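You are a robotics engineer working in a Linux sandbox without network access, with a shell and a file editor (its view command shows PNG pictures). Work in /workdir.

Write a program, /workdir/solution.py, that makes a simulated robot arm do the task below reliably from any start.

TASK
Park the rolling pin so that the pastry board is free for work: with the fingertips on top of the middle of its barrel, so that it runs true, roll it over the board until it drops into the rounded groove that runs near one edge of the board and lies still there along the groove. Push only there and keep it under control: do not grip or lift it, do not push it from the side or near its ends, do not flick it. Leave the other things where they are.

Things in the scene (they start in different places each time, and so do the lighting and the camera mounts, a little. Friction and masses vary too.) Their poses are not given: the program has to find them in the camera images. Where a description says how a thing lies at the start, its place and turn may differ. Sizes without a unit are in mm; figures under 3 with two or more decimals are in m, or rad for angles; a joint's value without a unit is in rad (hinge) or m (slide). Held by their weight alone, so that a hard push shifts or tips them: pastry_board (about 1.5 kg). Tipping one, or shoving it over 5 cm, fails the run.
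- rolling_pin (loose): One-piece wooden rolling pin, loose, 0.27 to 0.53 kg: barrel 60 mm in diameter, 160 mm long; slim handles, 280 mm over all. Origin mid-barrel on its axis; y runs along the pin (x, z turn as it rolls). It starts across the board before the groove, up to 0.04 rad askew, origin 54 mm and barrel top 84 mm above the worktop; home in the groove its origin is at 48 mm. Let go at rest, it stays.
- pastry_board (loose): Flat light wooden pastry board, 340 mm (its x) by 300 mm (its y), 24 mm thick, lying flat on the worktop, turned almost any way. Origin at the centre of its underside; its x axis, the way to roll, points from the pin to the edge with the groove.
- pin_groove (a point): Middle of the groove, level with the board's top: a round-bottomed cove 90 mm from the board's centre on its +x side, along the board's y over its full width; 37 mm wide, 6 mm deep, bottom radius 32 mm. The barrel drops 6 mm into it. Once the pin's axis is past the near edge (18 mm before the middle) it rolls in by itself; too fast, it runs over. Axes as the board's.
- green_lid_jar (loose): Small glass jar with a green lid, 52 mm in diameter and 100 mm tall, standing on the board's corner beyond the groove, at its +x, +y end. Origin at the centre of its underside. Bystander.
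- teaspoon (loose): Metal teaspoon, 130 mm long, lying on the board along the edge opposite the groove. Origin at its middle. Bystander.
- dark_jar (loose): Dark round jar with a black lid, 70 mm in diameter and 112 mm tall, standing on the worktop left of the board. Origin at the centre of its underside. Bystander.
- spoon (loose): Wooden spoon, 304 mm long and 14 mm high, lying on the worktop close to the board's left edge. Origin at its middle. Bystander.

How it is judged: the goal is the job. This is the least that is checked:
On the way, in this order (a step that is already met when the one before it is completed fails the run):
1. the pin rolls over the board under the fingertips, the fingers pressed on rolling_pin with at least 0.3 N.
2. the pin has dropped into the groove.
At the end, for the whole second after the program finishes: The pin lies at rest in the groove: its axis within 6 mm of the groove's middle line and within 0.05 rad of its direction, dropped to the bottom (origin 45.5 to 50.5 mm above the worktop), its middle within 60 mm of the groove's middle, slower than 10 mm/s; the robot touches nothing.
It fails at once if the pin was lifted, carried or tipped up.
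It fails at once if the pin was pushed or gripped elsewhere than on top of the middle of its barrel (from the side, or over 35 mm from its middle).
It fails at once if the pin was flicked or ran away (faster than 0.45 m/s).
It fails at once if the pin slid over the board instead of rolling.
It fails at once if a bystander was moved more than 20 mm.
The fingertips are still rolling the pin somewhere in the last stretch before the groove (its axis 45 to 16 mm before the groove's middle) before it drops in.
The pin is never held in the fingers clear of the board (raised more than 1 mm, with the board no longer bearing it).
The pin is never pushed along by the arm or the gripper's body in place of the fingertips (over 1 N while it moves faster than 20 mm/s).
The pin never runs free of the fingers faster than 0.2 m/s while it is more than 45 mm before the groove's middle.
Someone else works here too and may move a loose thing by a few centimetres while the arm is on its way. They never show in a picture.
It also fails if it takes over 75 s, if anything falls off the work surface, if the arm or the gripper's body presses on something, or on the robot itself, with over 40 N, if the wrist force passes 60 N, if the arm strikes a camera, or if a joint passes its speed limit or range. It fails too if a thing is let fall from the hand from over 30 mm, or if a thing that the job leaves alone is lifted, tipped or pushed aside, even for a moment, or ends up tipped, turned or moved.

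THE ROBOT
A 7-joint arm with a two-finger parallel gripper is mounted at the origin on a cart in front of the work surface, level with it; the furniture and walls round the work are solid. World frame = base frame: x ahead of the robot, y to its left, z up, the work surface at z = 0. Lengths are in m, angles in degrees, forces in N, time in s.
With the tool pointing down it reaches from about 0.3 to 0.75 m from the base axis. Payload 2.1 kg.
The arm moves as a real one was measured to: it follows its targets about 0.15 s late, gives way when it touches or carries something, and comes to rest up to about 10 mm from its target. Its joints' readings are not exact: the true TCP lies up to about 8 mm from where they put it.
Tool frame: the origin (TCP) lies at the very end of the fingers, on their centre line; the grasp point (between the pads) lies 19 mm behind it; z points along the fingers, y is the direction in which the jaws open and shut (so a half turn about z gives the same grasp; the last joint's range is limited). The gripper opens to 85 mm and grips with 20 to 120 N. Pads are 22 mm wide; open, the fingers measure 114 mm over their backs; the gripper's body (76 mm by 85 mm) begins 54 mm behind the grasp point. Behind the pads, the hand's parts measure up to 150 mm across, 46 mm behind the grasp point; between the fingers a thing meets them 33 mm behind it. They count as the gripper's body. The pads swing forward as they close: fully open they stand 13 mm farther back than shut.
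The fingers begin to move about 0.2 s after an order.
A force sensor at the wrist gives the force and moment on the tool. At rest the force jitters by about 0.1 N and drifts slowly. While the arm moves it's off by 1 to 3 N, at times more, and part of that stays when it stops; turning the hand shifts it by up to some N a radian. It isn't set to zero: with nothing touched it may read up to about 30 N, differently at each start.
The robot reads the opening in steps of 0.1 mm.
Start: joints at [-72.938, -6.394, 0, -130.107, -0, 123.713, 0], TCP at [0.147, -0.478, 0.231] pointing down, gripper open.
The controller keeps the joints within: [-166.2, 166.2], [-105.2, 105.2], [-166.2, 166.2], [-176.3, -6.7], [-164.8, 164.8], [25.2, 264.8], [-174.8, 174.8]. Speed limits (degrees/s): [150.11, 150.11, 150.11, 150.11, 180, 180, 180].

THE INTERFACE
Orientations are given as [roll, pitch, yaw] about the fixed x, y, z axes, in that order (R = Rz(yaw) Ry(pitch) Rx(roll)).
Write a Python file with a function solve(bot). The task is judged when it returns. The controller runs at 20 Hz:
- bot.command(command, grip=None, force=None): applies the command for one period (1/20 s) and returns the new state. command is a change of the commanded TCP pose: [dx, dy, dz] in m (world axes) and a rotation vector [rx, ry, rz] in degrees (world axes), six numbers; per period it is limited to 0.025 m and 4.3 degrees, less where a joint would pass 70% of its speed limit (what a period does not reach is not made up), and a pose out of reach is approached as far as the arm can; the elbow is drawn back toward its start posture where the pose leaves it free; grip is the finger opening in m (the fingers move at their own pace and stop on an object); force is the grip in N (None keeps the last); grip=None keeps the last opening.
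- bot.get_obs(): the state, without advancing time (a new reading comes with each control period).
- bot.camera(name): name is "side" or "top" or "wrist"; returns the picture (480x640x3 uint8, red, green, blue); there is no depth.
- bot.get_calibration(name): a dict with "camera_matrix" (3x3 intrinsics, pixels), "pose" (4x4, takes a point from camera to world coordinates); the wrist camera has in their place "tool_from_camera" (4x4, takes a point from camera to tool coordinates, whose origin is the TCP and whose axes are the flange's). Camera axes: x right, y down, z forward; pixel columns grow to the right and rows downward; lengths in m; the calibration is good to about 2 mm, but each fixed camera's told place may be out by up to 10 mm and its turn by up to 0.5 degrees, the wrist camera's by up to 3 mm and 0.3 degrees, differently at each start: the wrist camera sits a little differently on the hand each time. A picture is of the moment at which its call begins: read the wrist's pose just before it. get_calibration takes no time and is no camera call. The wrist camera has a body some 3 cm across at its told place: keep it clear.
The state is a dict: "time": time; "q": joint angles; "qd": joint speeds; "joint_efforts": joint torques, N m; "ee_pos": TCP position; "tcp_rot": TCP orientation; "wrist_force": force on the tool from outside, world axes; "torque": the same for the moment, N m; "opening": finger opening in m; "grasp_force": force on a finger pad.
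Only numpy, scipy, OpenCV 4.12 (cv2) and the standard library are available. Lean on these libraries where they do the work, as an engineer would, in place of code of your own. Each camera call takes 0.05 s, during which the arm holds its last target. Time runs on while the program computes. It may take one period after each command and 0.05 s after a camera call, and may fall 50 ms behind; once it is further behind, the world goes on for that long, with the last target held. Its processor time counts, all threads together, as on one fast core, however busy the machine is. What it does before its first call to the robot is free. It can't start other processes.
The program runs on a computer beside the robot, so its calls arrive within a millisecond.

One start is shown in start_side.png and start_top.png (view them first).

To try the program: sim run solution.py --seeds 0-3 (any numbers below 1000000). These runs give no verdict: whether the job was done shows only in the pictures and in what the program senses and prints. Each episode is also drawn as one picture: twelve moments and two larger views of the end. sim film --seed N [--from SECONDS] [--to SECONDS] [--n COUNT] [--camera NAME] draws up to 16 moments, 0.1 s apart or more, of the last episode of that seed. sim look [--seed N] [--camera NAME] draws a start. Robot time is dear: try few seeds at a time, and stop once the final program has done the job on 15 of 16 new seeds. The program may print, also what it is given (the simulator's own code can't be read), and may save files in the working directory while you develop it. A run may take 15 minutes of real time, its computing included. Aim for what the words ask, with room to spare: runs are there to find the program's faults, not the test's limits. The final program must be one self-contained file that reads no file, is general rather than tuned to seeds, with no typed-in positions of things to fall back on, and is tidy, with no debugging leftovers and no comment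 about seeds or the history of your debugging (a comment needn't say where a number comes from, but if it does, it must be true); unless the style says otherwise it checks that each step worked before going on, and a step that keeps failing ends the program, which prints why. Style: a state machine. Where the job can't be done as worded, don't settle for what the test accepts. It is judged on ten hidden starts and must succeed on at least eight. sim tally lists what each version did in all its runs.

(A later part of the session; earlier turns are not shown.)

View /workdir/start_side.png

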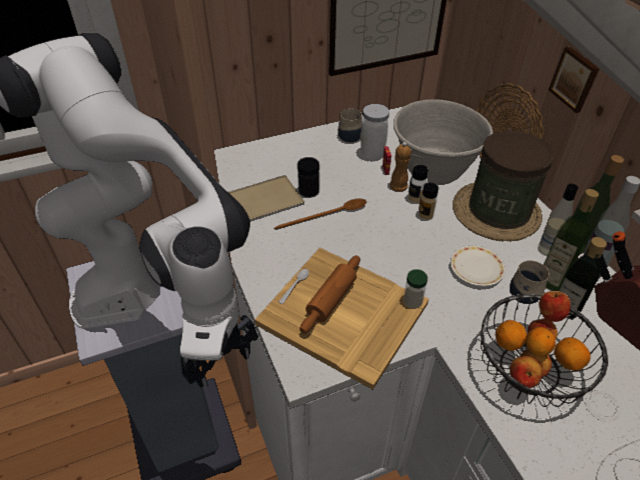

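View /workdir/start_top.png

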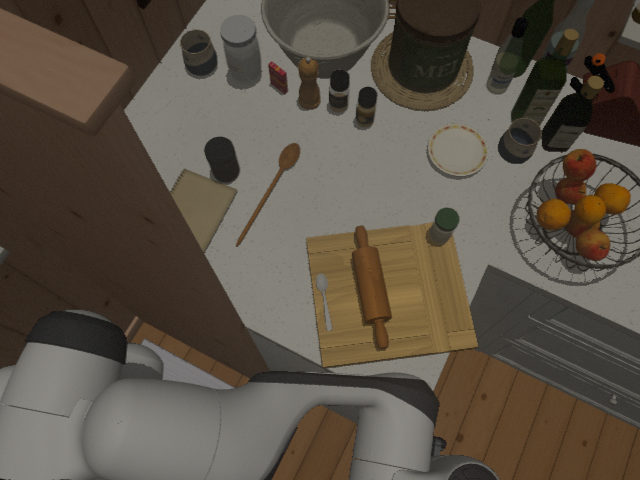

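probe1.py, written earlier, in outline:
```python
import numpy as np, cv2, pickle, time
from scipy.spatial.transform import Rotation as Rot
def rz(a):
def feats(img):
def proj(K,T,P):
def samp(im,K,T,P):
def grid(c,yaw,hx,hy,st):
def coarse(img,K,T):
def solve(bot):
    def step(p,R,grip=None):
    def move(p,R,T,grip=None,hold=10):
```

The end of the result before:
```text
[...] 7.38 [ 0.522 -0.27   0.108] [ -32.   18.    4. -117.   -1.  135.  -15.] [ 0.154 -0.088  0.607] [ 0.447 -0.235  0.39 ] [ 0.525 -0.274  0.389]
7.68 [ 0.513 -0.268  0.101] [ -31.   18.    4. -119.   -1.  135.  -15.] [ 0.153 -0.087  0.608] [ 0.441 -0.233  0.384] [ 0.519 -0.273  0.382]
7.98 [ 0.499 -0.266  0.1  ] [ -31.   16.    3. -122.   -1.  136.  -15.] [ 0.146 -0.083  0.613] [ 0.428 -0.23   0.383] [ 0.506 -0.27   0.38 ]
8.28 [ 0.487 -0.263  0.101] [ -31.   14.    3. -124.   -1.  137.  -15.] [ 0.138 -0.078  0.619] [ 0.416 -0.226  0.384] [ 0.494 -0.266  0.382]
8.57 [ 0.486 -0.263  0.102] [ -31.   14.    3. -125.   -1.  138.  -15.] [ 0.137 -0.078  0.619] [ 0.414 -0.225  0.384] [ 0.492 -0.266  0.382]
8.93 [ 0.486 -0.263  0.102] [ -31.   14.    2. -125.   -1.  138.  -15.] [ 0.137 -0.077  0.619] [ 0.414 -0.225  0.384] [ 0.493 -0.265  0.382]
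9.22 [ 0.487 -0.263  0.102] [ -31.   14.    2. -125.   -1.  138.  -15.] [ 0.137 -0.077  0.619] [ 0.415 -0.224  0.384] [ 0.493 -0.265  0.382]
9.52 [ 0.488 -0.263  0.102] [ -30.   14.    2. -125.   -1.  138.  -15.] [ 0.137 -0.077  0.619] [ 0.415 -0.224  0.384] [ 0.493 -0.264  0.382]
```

```bash
cd /workdir; sim look --seed 5 --camera side; sim film --seed 5 --from 1.6 --to 2.8 --n 4 --camera wrist; python - <<'E'
import pickle,cv2,numpy as np
D=pickle.load(open('d/p0.pkl','rb'))
out=[]
for n in ('top','side'):
    c,im=D[n];K=c['camera_matrix'];T=c['pose']
    az=np.radians(np.linspace(100,50,700) if n=='top' else np.linspace(95,70,700)); el=np.radians(np.linspace(-15,-88,900))
    A,E=np.meshgrid(az,el); d=np.stack([np.cos(A)*np.cos(E),np.sin(A)*np.cos(E),np.sin(E)],-1)@T[:3,:3]
    uv=(d[...,:2]/d[...,2:]*K[0,0]+K[:2,2]).astype(np.float32)
    o=cv2.remap((255*(im/255.)**.55).astype(np.uint8),uv[...,0],uv[...,1],cv2.INTER_CUBIC); out.append(o)
cv2.imwrite('m.png',np.hstack(out)[...,::-1])
E
```

View /workdir/m.png

```text
picture: /workdir/pics/look_9.png
picture: /workdir/pics/part_0_5.png
```

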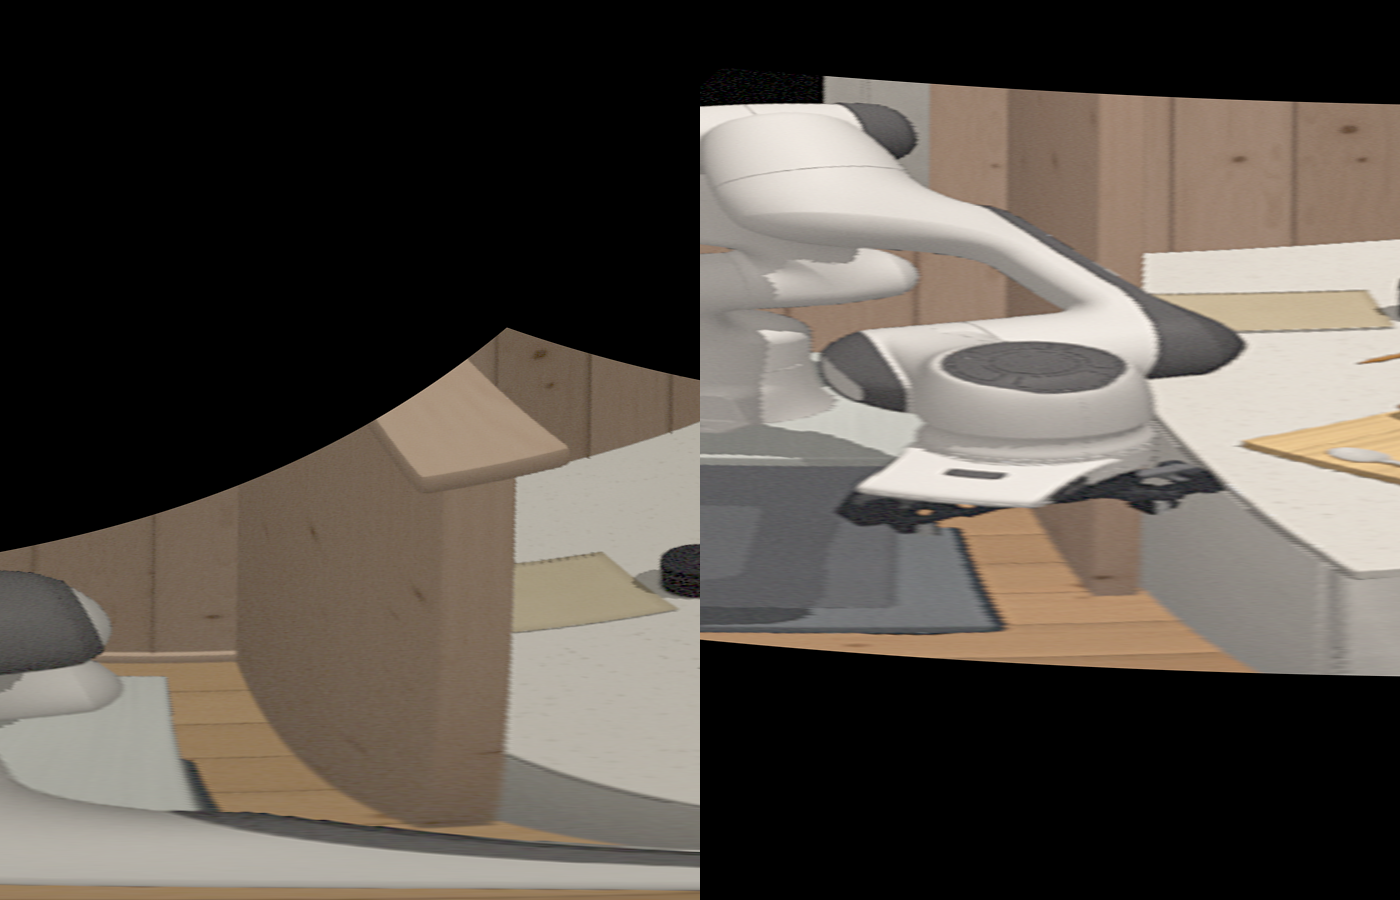

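```bash
cd /workdir; cat > probe2.py <<'E'
import numpy as np, cv2, pickle
from scipy.spatial.transform import Rotation as Rot
def solve(bot):
    D={'w':[], 'wc':bot.get_calibration('wrist')}; L=[]
    o=bot.get_obs(); S={'p':o['ee_pos'].copy(),'R':Rot.from_euler('xyz',o['tcp_rot'],degrees=True)}
    def step(p,R,grip=None):
        o=bot.command(np.r_[p-S['p'],(R*S['R'].inv()).as_rotvec(degrees=True)],grip=grip); S['p']=p;S['R']=R
        L.append(np.r_[o['time'],p,o['ee_pos'],o['wrist_force'],o['torque'],o['tcp_rot'],R.as_rotvec(),o['q']]); return o
    def move(p,R,T,grip=None,hold=8):
        p0,R0=S['p'],S['R']; rv=(R*R0.inv()).as_rotvec(); n=int(T*20)
        for i in range(1,n+1):
            s=(1-np.cos(np.pi*i/n))/2; step(p0+s*(p-p0),Rot.from_rotvec(s*rv)*R0,grip)
        for i in range(hold): o=step(p,R,grip)
    for p,yaw in (((.16,-.38,.25),-20),((.36,-.32,.25),10),((.5,-.27,.25),30)):
        p=np.array(p); d=np.array([.255,0,0])-p; d[2]=0; d/=np.linalg.norm(d)
        R=Rot.from_rotvec(np.radians(35)*np.cross([0,0,-1],d))*Rot.from_euler('xyz',[180,0,yaw],degrees=True)
        move(p,R,2)
        o=bot.get_obs(); D['w'].append((o,bot.camera('wrist')))
    for n in('top','side'): D[n]=(bot.get_calibration(n),bot.camera(n))
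    D['L']=np.array(L); pickle.dump(D,open('d/p2.pkl','wb'))
    cv2.imwrite('m.png',np.hstack([(255*(w[1]/255.)**.6).astype(np.uint8) for w in D['w']])[...,::-1])
E
sim run probe2.py --seeds 3
```

View /workdir/m.png

```text
seed 3: ran (8.88 s, 0.13 s of it while the program computed)
  peaks (forces smoothed over 0.04 s; joint_speed as a share of its limit): {'wrist_N': 0.51, 'joint_speed': 0.26}
seed 3 drawn, picture: /workdir/pics/film_5_3.png
1 run
```

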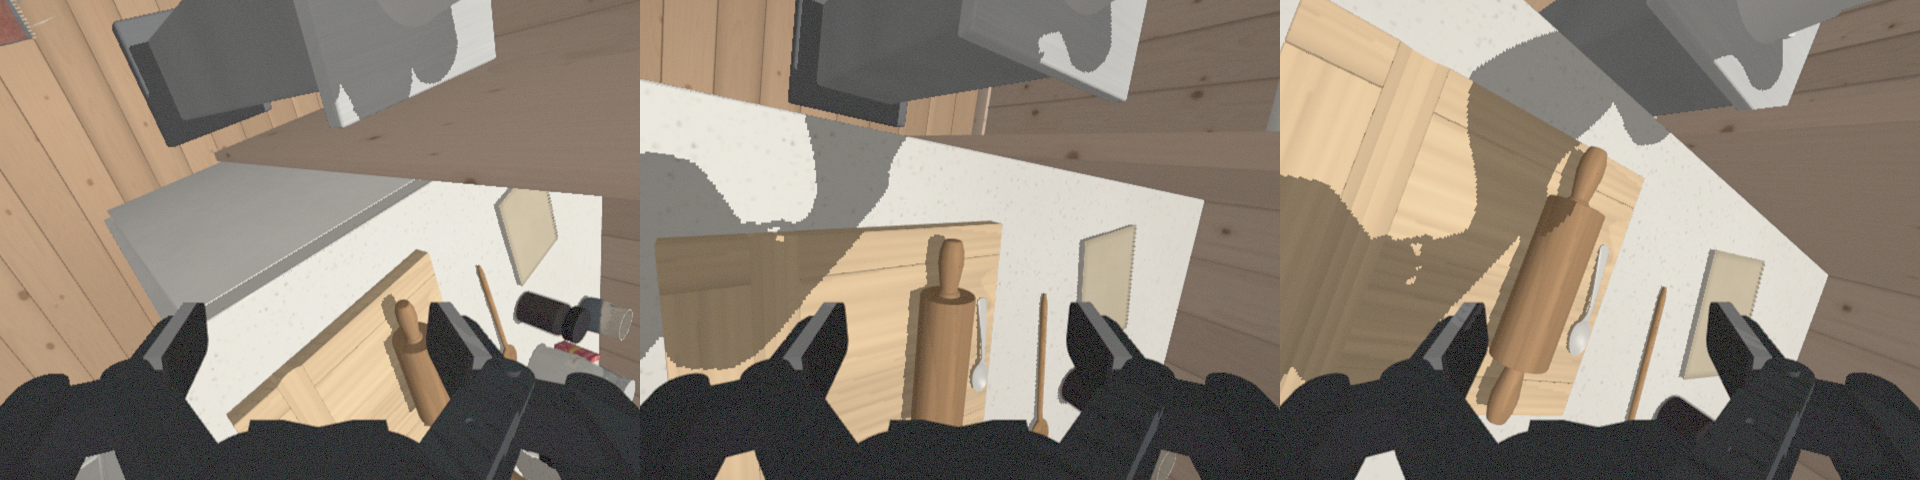

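```bash
cd /workdir; cat > tri.py <<'E'
import pickle,cv2,numpy as np
from scipy.spatial.transform import Rotation as Rot
D=pickle.load(open('d/p2.pkl','rb'))
V=[]
for o,im in D['w']:
    T=np.eye(4);T[:3,:3]=Rot.from_euler('xyz',o['tcp_rot'],degrees=True).as_matrix();T[:3,3]=o['ee_pos']
    V.append((D['wc']['camera_matrix'],T@D['wc']['tool_from_camera'],im))
out=[]
for K,T,im in V:
    d=np.array([.255,0])-T[:2,3];a0=round(np.degrees(np.arctan2(d[1],d[0])));print(T[:3,3],a0)
    az=np.radians(np.linspace(a0+15,a0-15,601)); el=np.radians(np.linspace(-10,-80,700))
    A,E=np.meshgrid(az,el); d=np.stack([np.cos(A)*np.cos(E),np.sin(A)*np.cos(E),np.sin(E)],-1)@T[:3,:3]
    uv=(d[...,:2]/d[...,2:]*K[0,0]+K[:2,2]).astype(np.float32)
    out.append(cv2.remap(np.clip(im*2.2,0,255).astype(np.uint8),uv[...,0],uv[...,1],cv2.INTER_CUBIC))
cv2.imwrite('m.png',np.hstack(out)[...,::-1])
E
python tri.py
```

View /workdir/m.png

```text
[ 0.06939862 -0.43161801  0.37092288] 67
[ 0.31116303 -0.40926304  0.36997076] 98
[ 0.48936552 -0.36846816  0.37362239] 122
```

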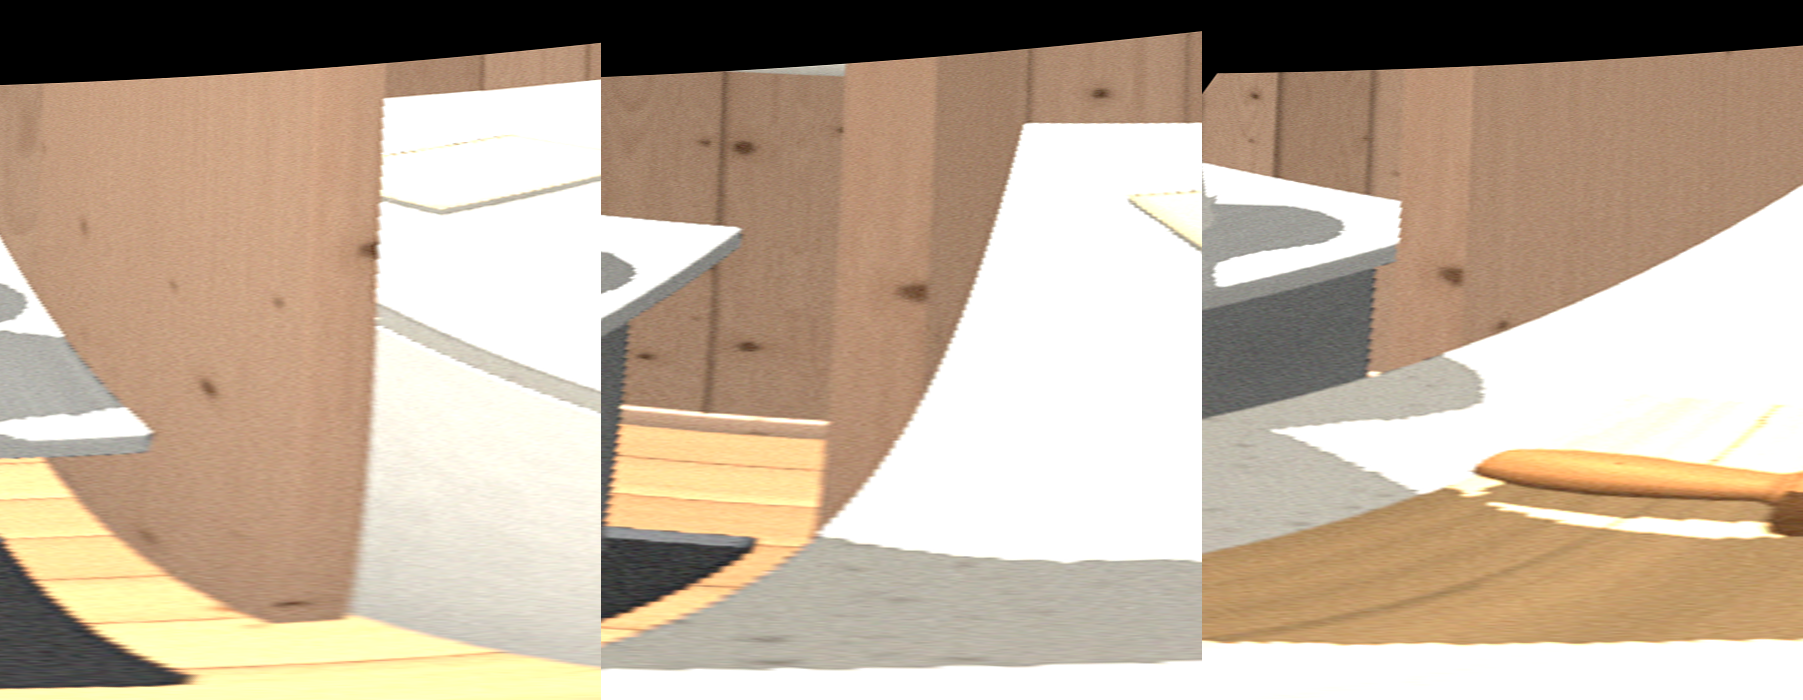

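```bash
cd /workdir; mkdir -p lk; for s in $(seq 0 39); do f=$(sim look --seed $s --camera top | cut -d' ' -f2); mv $f lk/top_$s.png; done
cat > arm.py <<'E'
import numpy as np
from scipy.spatial.transform import Rotation as Rot
from scipy.optimize import least_squares
def fk(q):
    a=[0,0,0,.0825,-.0825,0,.088];d=[.333,0,.316,0,.384,0,0];al=np.radians([0,-90,90,90,-90,90,90]);T=np.eye(4);o=[]
    for i in range(7):
        c,s,C,S=np.cos(q[i]),np.sin(q[i]),np.cos(al[i]),np.sin(al[i])
        T=T@np.array([[c,-s,0,a[i]],[s*C,c*C,-S,-d[i]*S],[s*S,c*S,C,d[i]*C],[0,0,0,1]]);o.append(T)
    return o
SP=[(2,[.0825,.06,0],.055),(2,[0,0,-.06],.06),(3,[0,0,0],.06),(3,[-.0825,.095,0],.06),(4,[0,0,-.22],.06)]+[(4,[0,.045+.03*t,-.18*(1-t)],.052+.005*t) for t in np.linspace(0,1,7)]+[(1,[0,-.17,0],.06)]
def clear(q):
    F=fk(q);o=[]
    for l,c,r in SP:
        p=F[l]@np.r_[c,1]; dx=max(.241-p[0],p[0]-.271,0);dy=max(-.04-p[1],0); o.append(np.hypot(dx,dy)-r)
    return min(o),int(np.argmin(o))
def ik(p,R):
    def res(x):
        T=fk(np.insert(x,2,0))[6]; return np.r_[T[:3,3]+.281*T[:3,2]-p,.3*Rot.from_matrix(T[:3,:3]@R.T).as_rotvec()]
    az=np.arctan2(p[1],p[0]); y=np.arctan2(R[1,0],R[0,0])
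    r=least_squares(res,[az,.3,-2,0,2.3,(az-y+np.pi)%(2*np.pi)-np.pi],method='lm'); return np.insert(r.x,2,0),r.cost
E
cat > dist.py <<'E'
import pickle,cv2,numpy as np
from probe1 import *
from arm import *
np.set_printoptions(precision=3,suppress=True,linewidth=200)
L=pickle.load(open('d/p1_480248.pkl','rb'))['L']
print([(round(r[0],2),round(clear(np.radians(r[-7:]))[0],3)) for r in L[40:110:4]], clear(np.radians(L[-1,-7:])))
D=pickle.load(open('d/p0.pkl','rb'));cal,ref=D['top']
sift=cv2.SIFT_create();k0,d0=sift.detectAndCompute(ref,None);B=[]
for s in range(40):
    im=cv2.imread(f'lk/top_{s}.png')[...,::-1].copy()
    k,d=sift.detectAndCompute(im,None);m=[a for a,b in cv2.BFMatcher().knnMatch(d,d0,k=2) if a.distance<.75*b.distance]
    H,_=cv2.estimateAffinePartial2D(np.float32([k[a.queryIdx].pt for a in m]),np.float32([k0[a.trainIdx].pt for a in m]),ransacReprojThreshold=4)
    c,a,p,v,w,gs=coarse(cv2.warpAffine(im,H,(640,480)),cal['camera_matrix'],cal['pose'])
    bx=rz(a)[:,0]; px=(p-c)@bx; B.append((c,a,p))
    out=[]
    for tilt in (0,10,20,30):
        cl=[]
        for P in (p-.01*bx,p+(.105-px)*bx):
            P=np.r_[P[:2],.09]; az=np.arctan2(P[1],P[0]); yaw=az+(a-az+np.pi/2)%np.pi-np.pi/2
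            R=(Rot.from_rotvec(np.radians(tilt)*rz(az)[:,0])*Rot.from_euler('xyz',[np.pi,0,yaw])).as_matrix()
            cl.append(clear(ik(P,R)[0])[0])
        out.append(min(cl))
    print(s,c[:2],round(np.degrees(a)),((p-c)@rz(a))[:2],round(v,2),round(w,2),np.array(out))
pickle.dump(B,open('d/boards.pkl','wb'))
E
python dist.py
```

```text
[(np.float64(2.33), np.float64(0.022)), (np.float64(2.52), np.float64(0.005)), (np.float64(2.72), np.float64(-0.008)), (np.float64(2.92), np.float64(-0.008)), (np.float64(3.12), np.float64(-0.008)), (np.float64(3.32), np.float64(-0.008)), (np.float64(3.52), np.float64(-0.008)), (np.float64(3.72), np.float64(-0.008)), (np.float64(3.98), np.float64(-0.008)), (np.float64(4.18), np.float64(-0.008)), (np.float64(4.38), np.float64(-0.006)), (np.float64(4.58), np.float64(0.004)), (np.float64(4.78), np.float64(0.02)), (np.float64(4.97), np.float64(0.027)), (np.float64(5.18), np.float64(0.026)), (np.float64(5.38), np.float64(0.014)), (np.float64(5.58), np.float64(0.012)), (np.float64(5.78), np.float64(0.012))] (np.float64(0.020445878911181624), 0)
0 [ 0.52  -0.256] 108 [0.004 0.019] 0.29 0.15 [-0.019 -0.005  0.004  0.007]
1 [ 0.512 -0.208] 24 [-0.047 -0.008] 0.37 0.22 [-0.036 -0.038 -0.043 -0.046]
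2 [ 0.496 -0.248] 129 [-0.023  0.01 ] 0.36 0.16 [-0.032 -0.007  0.002  0.008]
3 [ 0.512 -0.232] 276 [-0.071  0.001] 0.31 0.17 [-0.024 -0.009  0.007  0.01 ]
4 [ 0.536 -0.24 ] 126 [-0.017 -0.005] 0.39 0.22 [-0.025 -0.021 -0.019 -0.009]
5 [ 0.488 -0.192] 186 [-0.071 -0.005] 0.4 0.26 [-0.018 -0.014 -0.019 -0.027]
6 [ 0.56 -0.16] 261 [0.019 0.001] 0.3 0.18 [-0.015 -0.015 -0.014 -0.022]
7 [ 0.472 -0.24 ] 168 [-0.053  0.013] 0.42 0.18 [-0.008 -0.008 -0.008 -0.001]
8 [ 0.56  -0.248] 336 [ 0.01  -0.005] 0.39 0.28 [-0.04  -0.025 -0.02  -0.011]
9 [ 0.528 -0.248] 333 [-0.002  0.019] 0.37 0.15 [-0.049 -0.035 -0.018 -0.006]
10 [ 0.536 -0.264] 147 [-0.026 -0.017] 0.33 0.15 [-0.034 -0.031 -0.023 -0.007]
11 [ 0.536 -0.2  ] 111 [-0.068  0.022] 0.33 0.14 [-0.043 -0.031 -0.013  0.001]
12 [ 0.504 -0.216] 156 [-0.047 -0.011] 0.37 0.17 [-0.039 -0.018 -0.022 -0.018]
13 [ 0.544 -0.216] 180 [-0.077  0.016] 0.34 0.13 [-0.055 -0.055 -0.039 -0.019]
14 [ 0.488 -0.208] 357 [-0.011  0.007] 0.34 0.18 [-0.032 -0.033 -0.037 -0.032]
15 [ 0.576 -0.176] 114 [-0.023 -0.026] 0.32 0.16 [-0.044 -0.043 -0.047 -0.037]
16 [ 0.56  -0.184] 207 [-0.017 -0.017] 0.42 0.19 [-0.013 -0.015 -0.021 -0.03 ]
17 [ 0.528 -0.264] 213 [-0.059 -0.002] 0.31 0.12 [-0.03  -0.031 -0.033 -0.024]
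18 [ 0.552 -0.168] 126 [0.013 0.001] 0.36 0.18 [-0.057 -0.045 -0.026 -0.016]
19 [ 0.496 -0.168] 120 [-0.047  0.001] 0.33 0.15 [-0.057 -0.043 -0.023 -0.005]
20 [ 0.464 -0.24 ] 258 [-0.038 -0.014] 0.31 0.18 [-0.006  0.01   0.029  0.03 ]
21 [ 0.52  -0.232] 129 [-0.02   0.016] 0.32 0.14 [-0.035 -0.01  -0.006 -0.   ]
22 [ 0.408 -0.576] 204 [0.142 0.01 ] 0.12 0.01 [0.123 0.137 0.152 0.159]
23 [ 0.52  -0.232] 135 [-0.011  0.01 ] 0.38 0.18 [-0.034 -0.008 -0.007 -0.003]
24 [ 0.536 -0.2  ] 252 [-0.023  0.013] 0.37 0.23 [-0.008 -0.007 -0.013 -0.022]
25 [ 0.488 -0.28 ] 213 [-0.086 -0.008] 0.24 0.09 [-0.018 -0.019 -0.023 -0.021]
26 [ 0.504 -0.256] 315 [0.004 0.007] 0.33 0.13 [-0.032 -0.018 -0.002  0.004]
27 [ 0.56 -0.2 ] 198 [0.013 0.013] 0.37 0.19 [-0.014 -0.016 -0.02  -0.021]
28 [ 0.584 -0.192] 111 [-0.071 -0.005] 0.36 0.18 [-0.055 -0.042 -0.025 -0.01 ]
29 [ 0.536 -0.192] 180 [-0.068 -0.023] 0.35 0.14 [-0.038 -0.039 -0.044 -0.048]
30 [ 0.536 -0.192] 279 [0.001 0.019] 0.36 0.17 [-0.035 -0.027 -0.015 -0.02 ]
31 [ 0.528 -0.272] 243 [-0.014 -0.014] 0.39 0.21 [-0.001 -0.002 -0.005 -0.004]
32 [ 0.528 -0.208] 198 [-0.011  0.019] 0.37 0.22 [-0.011 -0.013 -0.017 -0.018]
33 [ 0.544 -0.192] 177 [-0.026 -0.005] 0.36 0.17 [-0.022 -0.023 -0.028 -0.032]
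34 [ 0.528 -0.168] 294 [-0.026  0.022] 0.32 0.19 [-0.039 -0.039 -0.03  -0.013]
35 [ 0.52  -0.248] 303 [0.01  0.007] 0.27 0.15 [-0.029 -0.015 -0.005 -0.004]
36 [ 0.496 -0.24 ] 222 [-0.008  0.004] 0.37 0.19 [0.01  0.009 0.004 0.   ]
37 [ 0.52  -0.224] 312 [-0.044  0.001] 0.39 0.18 [-0.041 -0.028 -0.012  0.008]
38 [ 0.504 -0.248] 291 [ 0.019 -0.008] 0.32 0.2 [-0.016 -0.005  0.007  0.008]
39 [ 0.504 -0.2  ] 192 [-0.023  0.013] 0.4 0.17 [ 0.    -0.001 -0.007 -0.013]
```

```bash
cd /workdir; cat > chk.py <<'E'
import pickle,cv2,numpy as np
from probe1 import proj
from arm import *
D0=pickle.load(open('d/p0.pkl','rb'));D2=pickle.load(open('d/p2.pkl','rb'))
rows=[]
print(D2['L'][::10,-7:].round(0)); print([round(clear(np.radians(r[-7:]))[0],3) for r in D2['L'][::10]])
for D,q in((D0,[-72.9,-6.4,0,-130.1,0,123.7,0]),(D2,D2['L'][-1,-7:])):
    F=fk(np.radians(q));o=[]
    for n in('top','side'):
        c,im=D[n];K=c['camera_matrix'].copy();T=c['pose'];im=cv2.resize((255*(im/255.)**.7).astype(np.uint8),None,fx=1.5,fy=1.5);K[:2]*=1.5
        for l,cc,r in SP:
            p=(F[l]@np.r_[cc,1])[:3];d=p-T[:3,3];d/=np.linalg.norm(d);u=np.cross(d,[1,0,0]);u/=np.linalg.norm(u);v=np.cross(d,u);t=np.linspace(0,6.3,40)[:,None]
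            cv2.polylines(im,[proj(K,T,p+r*(np.cos(t)*u+np.sin(t)*v)).astype(np.int32)],0,[0,(0,255,255),(255,0,0),(0,255,0),(0,0,255)][l],1)
        for x in(.241,.271): cv2.polylines(im,[proj(K,T,np.array([[x,-.04,-.9],[x,-.04,.85]])).astype(np.int32)],0,(255,255,0),1)
        o.append(im)
    rows.append(np.hstack(o))
cv2.imwrite('m.png',np.vstack(rows)[...,::-1])
E
python chk.py
```

View /workdir/m.png

```text
[[ -73.   -6.   -0. -130.   -0.  124.    0.]
 [ -73.   -6.   -0. -130.    2.  122.   -5.]
 [ -73.   -6.   -3. -128.    9.  112.  -26.]
 [ -73.   -2.   -4. -122.   13.   98.  -48.]
 [ -73.    2.   -4. -118.   14.   90.  -59.]
 [ -74.    2.   -3. -118.   14.   90.  -60.]
 [ -73.    3.    0. -117.   14.   90.  -60.]
 [ -68.    6.    6. -113.   14.   89.  -60.]
 [ -61.   12.    9. -105.   13.   87.  -60.]
 [ -58.   15.   10. -100.   12.   85.  -60.]
 [ -58.   15.   10. -100.   12.   85.  -60.]
 [ -54.   18.   10.  -97.   11.   84.  -60.]
 [ -48.   24.   11.  -87.    9.   80.  -60.]
 [ -43.   32.   11.  -75.    6.   75.  -60.]
 [ -41.   36.   11.  -69.    5.   72.  -60.]]
[np.float64(0.115), np.float64(0.115), np.float64(0.118), np.float64(0.113), np.float64(0.11), np.float64(0.11), np.float64(0.104), np.float64(0.086), np.float64(0.066), np.float64(0.056), np.float64(0.056), np.float64(0.045), np.float64(0.024), np.float64(0.008), np.float64(0.006)]
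```

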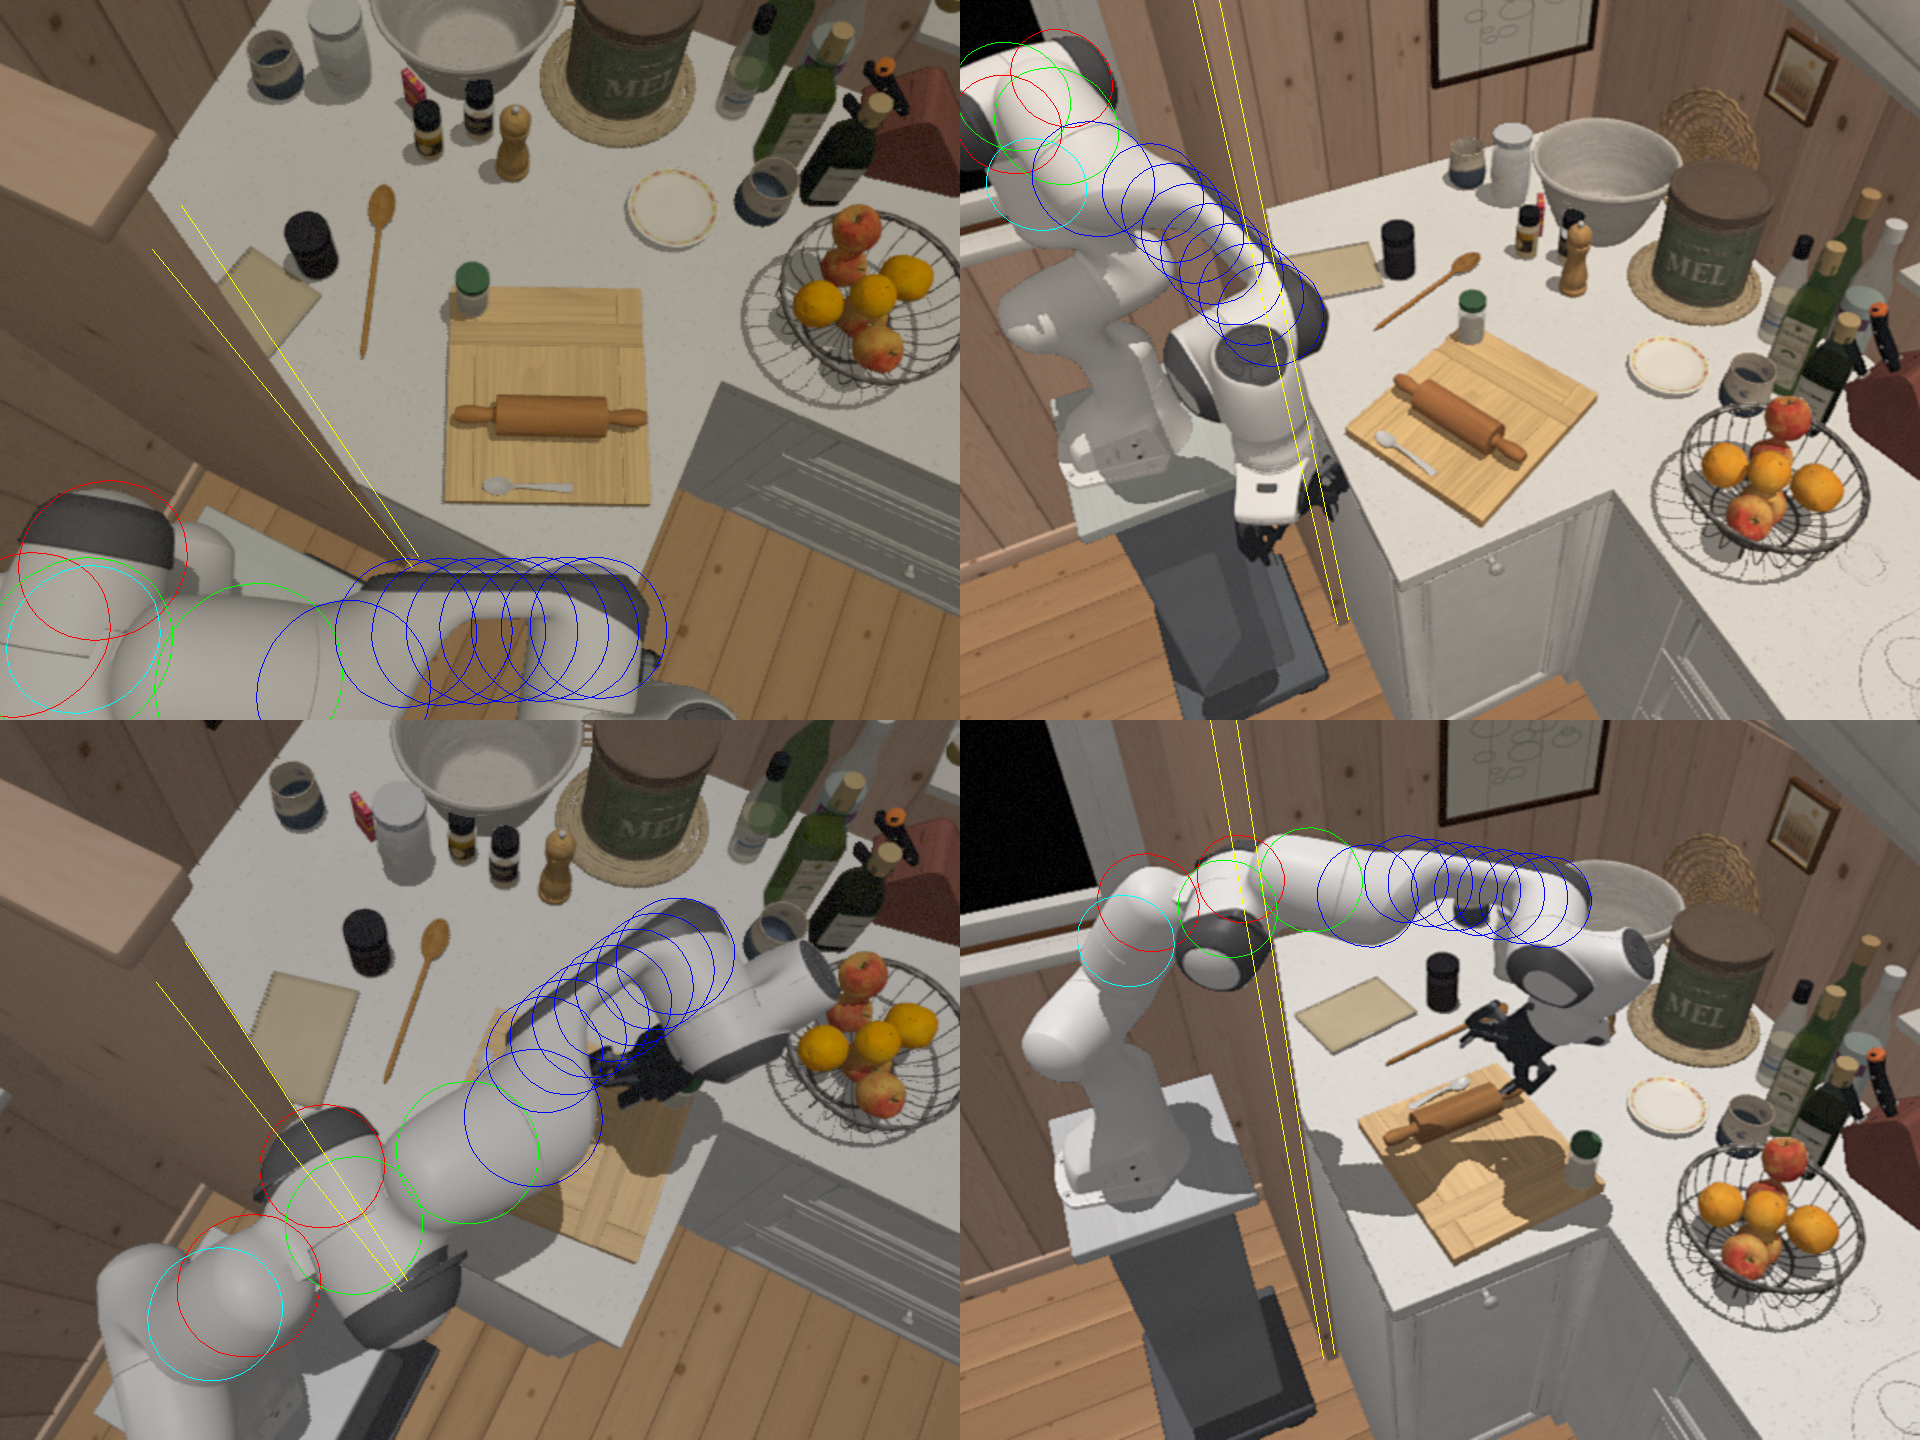

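```bash
cd /workdir; cat > nul.py <<'E'
import pickle,numpy as np
from arm import *
np.set_printoptions(precision=3,suppress=True,linewidth=200)
def jac(q):
    F=fk(q);p=F[6][:3,3]+.281*F[6][:3,2]
    return np.array([np.r_[np.cross(T[:3,2],p-T[:3,3]),T[:3,2]] for T in F]).T
q0=np.radians([-72.938,-6.394,0,-130.107,0,123.713,0])
for f in('d/p1_480248.pkl','d/p2.pkl'):
    Q=np.radians(pickle.load(open(f,'rb'))['L'][:,-7:])
    for i in range(0,len(Q)-10,10):
        n=np.linalg.svd(jac(Q[i+5]))[2][-1];n*=np.sign(n[2])
        print(np.degrees(Q[i+5]).round(1),n,round(np.degrees(n@(Q[i+10]-Q[i])),2),round(np.degrees(n@(q0-Q[i+5])),1))
E
python nul.py
cat > lean.py <<'E'
from arm import *
np.set_printoptions(precision=0,suppress=True,linewidth=200)
for P in ([.45,-.25],[.42,-.2],[.5,-.2],[.6,-.25],[.6,-.17],[.55,-.12],[.48,-.1],[.55,-.08]):
    print(P,'rows tilt 0,10..50; cols direction the wrist leans to: -180..')
    for t in range(0,60,10):
        row=[]
        for d in range(-200,10,20):
            u=np.array([np.cos(np.radians(d)),np.sin(np.radians(d)),0])
            R=(Rot.from_rotvec(np.radians(t)*np.cross([0,0,1],u))*Rot.from_euler('xyz',[np.pi,0,-.3])).as_matrix()
            q,c=ik(np.r_[P,.09],R); row.append(clear(q)[0]*1e3+5 if c<1e-8 else np.nan)
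        print(t,np.array(row))
E
python lean.py
```

```text
[ -72.9   -6.4    0.1 -130.2   -0.   123.7    0. ] [-0.709 -0.     0.695 -0.     0.094  0.    -0.071] -0.02 -0.0
[ -70.4   -7.6    2.2 -131.3   -0.   123.7   -0.9] [-0.709 -0.004  0.692 -0.     0.11   0.    -0.083] -0.66 0.2
[ -64.6  -11.5    5.9 -133.7    0.3  122.5   -4.4] [-0.705 -0.014  0.679  0.     0.162 -0.001 -0.125] -1.48 1.2
[ -56.8  -13.6    9.8 -134.     1.6  121.2   -9. ] [-0.703 -0.028  0.67   0.001  0.187 -0.004 -0.146] -2.45 3.0
[ -49.2  -13.6   12.6 -131.7    2.   119.8  -13.2] [-0.705 -0.037  0.667  0.001  0.187 -0.005 -0.146] -2.79 5.8
[ -44.8   -9.7   12.9 -127.2    2.   118.7  -17.1] [-0.712 -0.027  0.68   0.001  0.136 -0.004 -0.104] -2.63 9.1
[ -41.9   -8.1   11.7 -125.4    2.   118.   -18. ] [-0.713 -0.021  0.686  0.001  0.112 -0.003 -0.086] -3.01 12.3
[ -39.9   -7.9    9.9 -125.4    2.   118.   -18. ] [-0.713 -0.017  0.687  0.001  0.109 -0.003 -0.083] -2.16 15.0
[ -37.6   -0.5    9.6 -125.     1.2  123.9  -17.3] [-0.708 -0.001  0.707  0.     0.007 -0.    -0.005] -2.02 18.1
[ -35.3   12.7    8.1 -119.8   -0.9  131.6  -15.4] [-0.674  0.021  0.695  0.001 -0.206 -0.002  0.142] -1.97 21.3
[ -33.7   16.8    6.7 -116.9   -1.2  132.9  -15. ] [-0.655  0.022  0.681  0.001 -0.27  -0.004  0.184] -1.67 23.1
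[ -32.7   16.9    5.6 -116.9   -1.2  132.9  -15. ] [-0.655  0.019  0.681  0.001 -0.271 -0.004  0.184] -1.18 24.5
[ -32.2   18.4    5.  -117.2   -1.2  134.5  -15. ] [-0.648  0.018  0.671  0.001 -0.298 -0.004  0.202] -0.26 25.3
[ -31.9   18.3    4.7 -117.2   -1.2  134.5  -15. ] [-0.648  0.017  0.671  0.001 -0.297 -0.004  0.201] -0.64 25.7
[ -31.2   17.9    3.5 -119.3   -1.2  135.6  -15. ] [-0.652  0.013  0.669  0.001 -0.295 -0.004  0.201] -1.24 27.2
[ -31.1   14.6    2.8 -124.2   -1.2  137.2  -15. ] [-0.669  0.008  0.677  0.001 -0.251 -0.003  0.175] -0.32 28.3
[ -30.9   14.1    2.6 -124.8   -1.2  137.6  -15. ] [-0.671  0.008  0.678  0.001 -0.246 -0.003  0.171] -0.39 28.7
[ -30.6   14.1    2.3 -124.8   -1.2  137.8  -15. ] [-0.671  0.007  0.678  0.001 -0.247 -0.003  0.172] -0.35 29.0
[ -72.9   -6.4    0.  -130.2    0.   123.7   -0.3] [-0.709 -0.     0.695  0.     0.094 -0.    -0.071] 0.24 -0.0
[ -72.9   -6.4   -1.6 -129.3    5.3  118.3  -14.9] [-0.711  0.003  0.695  0.002  0.086 -0.007 -0.067] 0.44 -0.4
[ -72.9   -4.5   -3.7 -125.1   11.7  104.9  -38. ] [-0.713  0.004  0.698  0.002  0.049 -0.01  -0.042] 0.49 0.2
[ -73.     0.4   -4.  -119.7   13.8   93.1  -55.2] [-0.706 -0.     0.708 -0.    -0.004  0.001  0.004] -0.04 3.1
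[ -73.1    2.1   -3.8 -117.8   14.    89.7  -60.2] [-0.703 -0.002  0.711 -0.001 -0.019  0.006  0.019] 0.74 4.2
[ -73.5    2.2   -2.4 -117.7   14.1   89.6  -60.3] [-0.703 -0.001  0.711 -0.001 -0.019  0.006  0.019] 2.31 2.9
[ -70.6    3.9    2.9 -115.5   14.2   89.4  -60.3] [-0.699  0.002  0.714 -0.002 -0.035  0.01   0.034] -0.06 2.4
[ -64.4    8.7    7.8 -109.4   14.1   88.1  -60.3] [-0.684  0.013  0.721 -0.005 -0.08   0.023  0.074] -1.37 6.5
[ -59.3   14.1   10.  -102.1   12.4   85.7  -60.3] [-0.661  0.027  0.728 -0.007 -0.133  0.031  0.116] -1.37 11.2
[ -58.4   15.5   10.  -100.2   11.8   84.6  -60.3] [-0.654  0.029  0.73  -0.008 -0.145  0.032  0.126] -0.21 12.4
[-56.9  16.1   9.9 -99.1  11.8  84.4 -60.3] [-0.651  0.03   0.731 -0.008 -0.151  0.033  0.131] -2.39 13.8
[-51.4  20.7  10.4 -92.5  10.1  82.4 -59.9] [-0.624  0.039  0.737 -0.009 -0.196  0.035  0.16 ] -2.29 18.1
[-45.2  28.3  11.3 -81.    7.2  77.9 -59.5] [-0.572  0.053  0.746 -0.008 -0.269  0.031  0.199] -2.11 21.2
[-41.1  34.9  11.4 -70.7   5.2  73.1 -59.5] [-0.518  0.058  0.755 -0.007 -0.33   0.024  0.22 ] -0.76 22.0
[0.45, -0.25] rows tilt 0,10..50; cols direction the wrist leans to: -180..
0 [31. 31. 31. 31. 31. 31. 31. 31. 31. 31. 31.]
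10 [16. 25. 35. 40. 45. 37. 30. 25. 21. 20. 23.]
20 [  2.  22.  37.  52.  39.  26.  13.   2.  -7. -10.  -6.]
30 [ 51.  17.  46.  49.  34.  20.   8.  -4. -19. -35. -38.]
40 [  7.  60.  60.  45.  35.  29.  24.  16.   0. -24. -50.]
50 [ -4.  55.  55.  47.  47.  50.  50.  42.  21.  -5. -29.]
[0.42, -0.2] rows tilt 0,10..50; cols direction the wrist leans to: -180..
0 [-8. -8. -8. -8. -8. -8. -8. -8. -8. -8. -8.]
10 [-21. -14.  -4.   6.  15.  22.  26.  23.  18.  12.   6.]
20 [-37. -15.   9.  31.  42.  46.  40.  29.  21.  19.  10.]
30 [-22.  -4.  27.  50.  59.  38.  19.   2. -11. -16. -11.]
40 [-23.  57.  48.  70.  47.  28.  11.  -6. -26. -49. -46.]
50 [ -9.  58.  72.  59.  44.  35.  26.  14.  -6. -36. -50.]
[0.5, -0.2] rows tilt 0,10..50; cols direction the wrist leans to: -180..
0 [6. 6. 6. 6. 6. 6. 6. 6. 6. 6. 6.]
10 [-1.  1.  6. 13. 19. 23. 15.  9.  5.  3.  5.]
20 [-22. -10.   4.  21.  27.  12.  -3. -16. -25. -28. -26.]
30 [-21. -23.   8.  36.  20.   1. -15. -28. -39. -50. -50.]
40 [-35.  26.  24.  33.  14.   3.  -1.  -5. -19. -34. -39.]
50 [-52.  20.  44.  27.  19.  21.  25.  20.   8.  -3. -14.]
[0.6, -0.25] rows tilt 0,10..50; cols direction the wrist leans to: -180..
0 [-39. -39. -39. -39. -39. -39. -39. -39. -39. -39. -39.]
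10 [-19. -20. -23. -29. -36. -41. -41. -41. -44. -49. -50.]
20 [ -8. -10. -15. -23. -28. -24. -19. -20. -24. -30. -36.]
30 [-11.  -9. -12. -19. -14.  -1.   7.  10.  10.  -1. -11.]
40 [-20.  18. -11. -11.   5.  24.  34.  nan  nan  nan  nan]
50 [-42.  21. -10.   3.  27.  49.  61.  nan  nan  nan  nan]
[0.6, -0.17] rows tilt 0,10..50; cols direction the wrist leans to: -180..
0 [-24. -24. -24. -24. -24. -24. -24. -24. -24. -24. -24.]
10 [ -4.  -5.  -8. -13. -21. -29. -37. -44. -49. -50. -50.]
20 [-11. -14.  -2.  -8. -21. -36. -50. -50. -50. -47. -48.]
30 [  1. -28.  -6.  -7. -24. -40. -33. -31. -22. -14. -21.]
40 [-24. -15.   3.  -9. -27. -18.  -8.   1.  nan  nan  nan]
50 [-38. -28.   1. -14. -13.   6.  18.  nan  nan  nan  nan]
[0.55, -0.12] rows tilt 0,10..50; cols direction the wrist leans to: -180..
0 [-30. -30. -30. -30. -30. -30. -30. -30. -30. -30. -30.]
10 [-39. -36. -32. -27. -20. -14.  -9.  -5. -10. -12. -12.]
20 [-35. -48. -39. -22.  -7.   2. -14. -29. -39. -45. -43.]
30 [ nan   3. -43. -13.  12. -10. -33. -50. -50. -50. -50.]
40 [-55. -22. -30.   5.   3. -24. -37. -39. -30. -18. -33.]
50 [-36. -43.  -9.  17.  -8. -20. -13. -11.  -5.  nan -52.]
[0.48, -0.1] rows tilt 0,10..50; cols direction the wrist leans to: -180..
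0 [-43. -43. -43. -43. -43. -43. -43. -43. -43. -43. -43.]
10 [-47. -44. -40. -34. -30. -31. -30. -30. -33. -38. -44.]
20 [-50. -45. -49. -31. -19. -12.  -6.  -7. -11. -17. -24.]
30 [-47. -19. -52. -19.  -2.  13.  10. -10. -26. -33. -31.]
40 [-51. -40. -33.   1.  22.  15. -13. -39. -50. -50. -55.]
50 [-55. -31.  -7.  23.  28.  -2. -23. -32. -42. -29. -44.]
[0.55, -0.08] rows tilt 0,10..50; cols direction the wrist leans to: -180..
0 [-43. -43. -43. -43. -43. -43. -43. -43. -43. -43. -43.]
10 [-55. -55. -53. -48. -42. -35. -27. -21. -16. -14. -13.]
20 [-51. -55. -55. -45. -30. -16.  -6. -21. -33. -39. -38.]
30 [-33.  nan -55. -38. -12.  -2. -26. -47. -50. -50. -55.]
40 [-55. -47.  -7. -21.  11. -17. -46. -50. -35. -32. -35.]
50 [-36. -45. -33.   3.  -2. -31. -33. -29. -10. -39. -47.]
```

```bash
cd /workdir; (cat arm.py; cat <<'E'
import pickle
def solve(bot):
    np.set_printoptions(precision=3,suppress=True,linewidth=200)
    L=[]
    o=bot.get_obs(); S={'p':o['ee_pos'].copy(),'R':Rot.from_euler('xyz',o['tcp_rot'],degrees=True)}
    def step(p,R,grip=None):
        o=bot.command(np.r_[p-S['p'],(R*S['R'].inv()).as_rotvec(degrees=True)],grip=grip); S['p']=p;S['R']=R
        L.append(np.r_[o['time'],p,o['ee_pos'],o['joint_efforts'],o['q']]); return o
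    def move(p,R,T,grip=None,hold=2):
        p0,R0=S['p'],S['R']; rv=(R*R0.inv()).as_rotvec(); n=int(T*20)
        for i in range(1,n+1):
            s=(1-np.cos(np.pi*i/n))/2; step(p0+s*(p-p0),Rot.from_rotvec(s*rv)*R0,grip)
        for i in range(hold): o=step(p,R,grip)
    R=Rot.from_euler('xyz',[180,0,-35],degrees=True)
    P=lambda r,a:np.array([r*np.cos(np.radians(a)),r*np.sin(np.radians(a)),.15])
    first=True
    for r,a in ((.66,-41),(.61,-37),(.55,-29),(.47,-33)):
        move(P(r,a-(4 if first else 0)),R,3 if first else 1.2); first=False
        a0=a; move(P(r,a),R,.4)
        for i in range(130):
            a+=.16; o=step(P(r,a),R)
            if i%10==0: print(r,round(a,1),o['joint_efforts'][[0,2]],o['q'][:3],clear(np.radians(o['q'])))
            if i>10 and o['joint_efforts'][0]>3.5: break
        print('STOP',r,round(a,1),o['joint_efforts'][[0,2]],o['ee_pos']-S['p'],clear(np.radians(o['q'])))
        move(P(r,a0),R,.7)
        pickle.dump(np.array(L),open('d/p3.pkl','wb'))
E
) > probe3.py; sim run probe3.py --seeds 6
```

```text
seed 6: ran (27.1 s)
  peaks (forces smoothed over 0.04 s; joint_speed as a share of its limit): {'wrist_N': 3.83, 'joint_speed': 0.29}
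  printed:
    0.66 -40.8 [-4.839 -3.04 ] [-47.462  24.745   7.87 ] (np.float64(0.02507441965789304), 0)
    0.66 -39.2 [-0.044  0.54 ] [-45.792  24.745   6.932] (np.float64(0.020417746144868), 0)
    0.66 -37.6 [0.536 0.831] [-43.541  24.746   6.149] (np.float64(0.013544918107936739), 0)
    0.66 -36.0 [0.594 0.758] [-41.403  24.744   5.55 ] (np.float64(0.006944668718429067), 0)
    0.66 -34.4 [0.604 0.669] [-39.368  24.744   5.066] (np.float64(0.0007251343178584363), 0)
    STOP 0.66 -33.2 [4.366 3.165] [-0.006 -0.009 -0.   ] (np.float64(-0.0024498720345582647), 0)
    0.61 -36.8 [0.331 0.385] [-38.426  18.511   1.467] (np.float64(0.012189993480432655), 0)
    0.61 -35.2 [0.462 0.968] [-37.102  18.514   1.469] (np.float64(0.00966115221902935), 0)
    0.61 -33.6 [0.639 1.261] [-35.669  18.511   1.598] (np.float64(0.007224272054296758), 0)
    0.61 -32.0 [0.655 1.308] [-34.255  18.511   1.785] (np.float64(0.005214825157146587), 0)
    0.61 -30.4 [1.661 1.878] [-33.223  18.283   2.172] (np.float64(0.004919590443296831), 0)
    0.61 -28.8 [1.488 1.706] [-31.666  18.06    2.296] (np.float64(0.00465119991536183), 0)
    0.61 -27.2 [1.517 1.692] [-30.22   17.906   2.461] (np.float64(0.004437842482767122), 0)
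    0.61 -25.6 [1.556 1.644] [-28.737  17.786   2.577] (np.float64(0.004202927162006646), 0)
    0.61 -24.0 [1.568 1.693] [-27.216  17.702   2.66 ] (np.float64(0.003932259320461061), 0)
    0.61 -22.4 [1.528 1.633] [-25.667  17.656   2.716] (np.float64(0.0036281074020610912), 0)
    0.61 -20.8 [1.433 1.629] [-24.088  17.643   2.747] (np.float64(0.003300490681888639), 0)
    0.61 -19.2 [0.857 1.159] [-22.409  17.645   2.753] (np.float64(0.0030304848000920967), 0)
    0.61 -17.6 [0.801 1.164] [-20.783  17.646   2.751] (np.float64(-0.0011770136835786704), 3)
    STOP 0.61 -17.0 [3.703 3.374] [-0.006 -0.009  0.   ] (np.float64(-0.0025578148792779545), 3)
    0.55 -28.8 [-0.031  0.146] [-29.002   9.264  -0.091] (np.float64(0.02678259112139722), 3)
    0.55 -27.2 [0.535 0.745] [-28.286   9.266   0.446] (np.float64(0.021892033364491803), 3)
    0.55 -25.6 [0.719 0.951] [-27.241   9.261   0.972] (np.float64(0.01562977675098512), 3)
    0.55 -24.0 [0.759 1.046] [-26.091   9.264   1.418] (np.float64(0.009208146375772386), 3)
    0.55 -22.4 [0.781 1.062] [-24.858   9.263   1.785] (np.float64(0.00271163571519413), 3)
    0.55 -20.8 [0.799 1.096] [-23.561   9.261   2.09 ] (np.float64(-0.0038272620706343227), 3)
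    STOP 0.55 -19.6 [4.012 3.773] [-0.003 -0.008 -0.003] (np.float64(-0.006925058763328537), 3)
    0.47 -32.8 [-1.256 -0.011] [-29.97   -3.077  -2.79 ] (np.float64(0.014368081760680627), 5)
    0.47 -31.2 [-0.109  0.601] [-29.977  -3.076  -1.78 ] (np.float64(0.009839772515121942), 5)
    0.47 -29.6 [0.797 0.672] [-29.973  -3.077  -0.371] (np.float64(0.0034110596866614162), 5)
    0.47 -28.0 [0.733 0.624] [-29.328  -3.077   0.573] (np.float64(-0.0037878865852768173), 5)
    STOP 0.47 -26.8 [3.837 3.702] [-0.006 -0.01  -0.003] (np.float64(-0.006252399518364815), 5)
seed 6 drawn, picture: /workdir/pics/film_6_6.png
1 run
```

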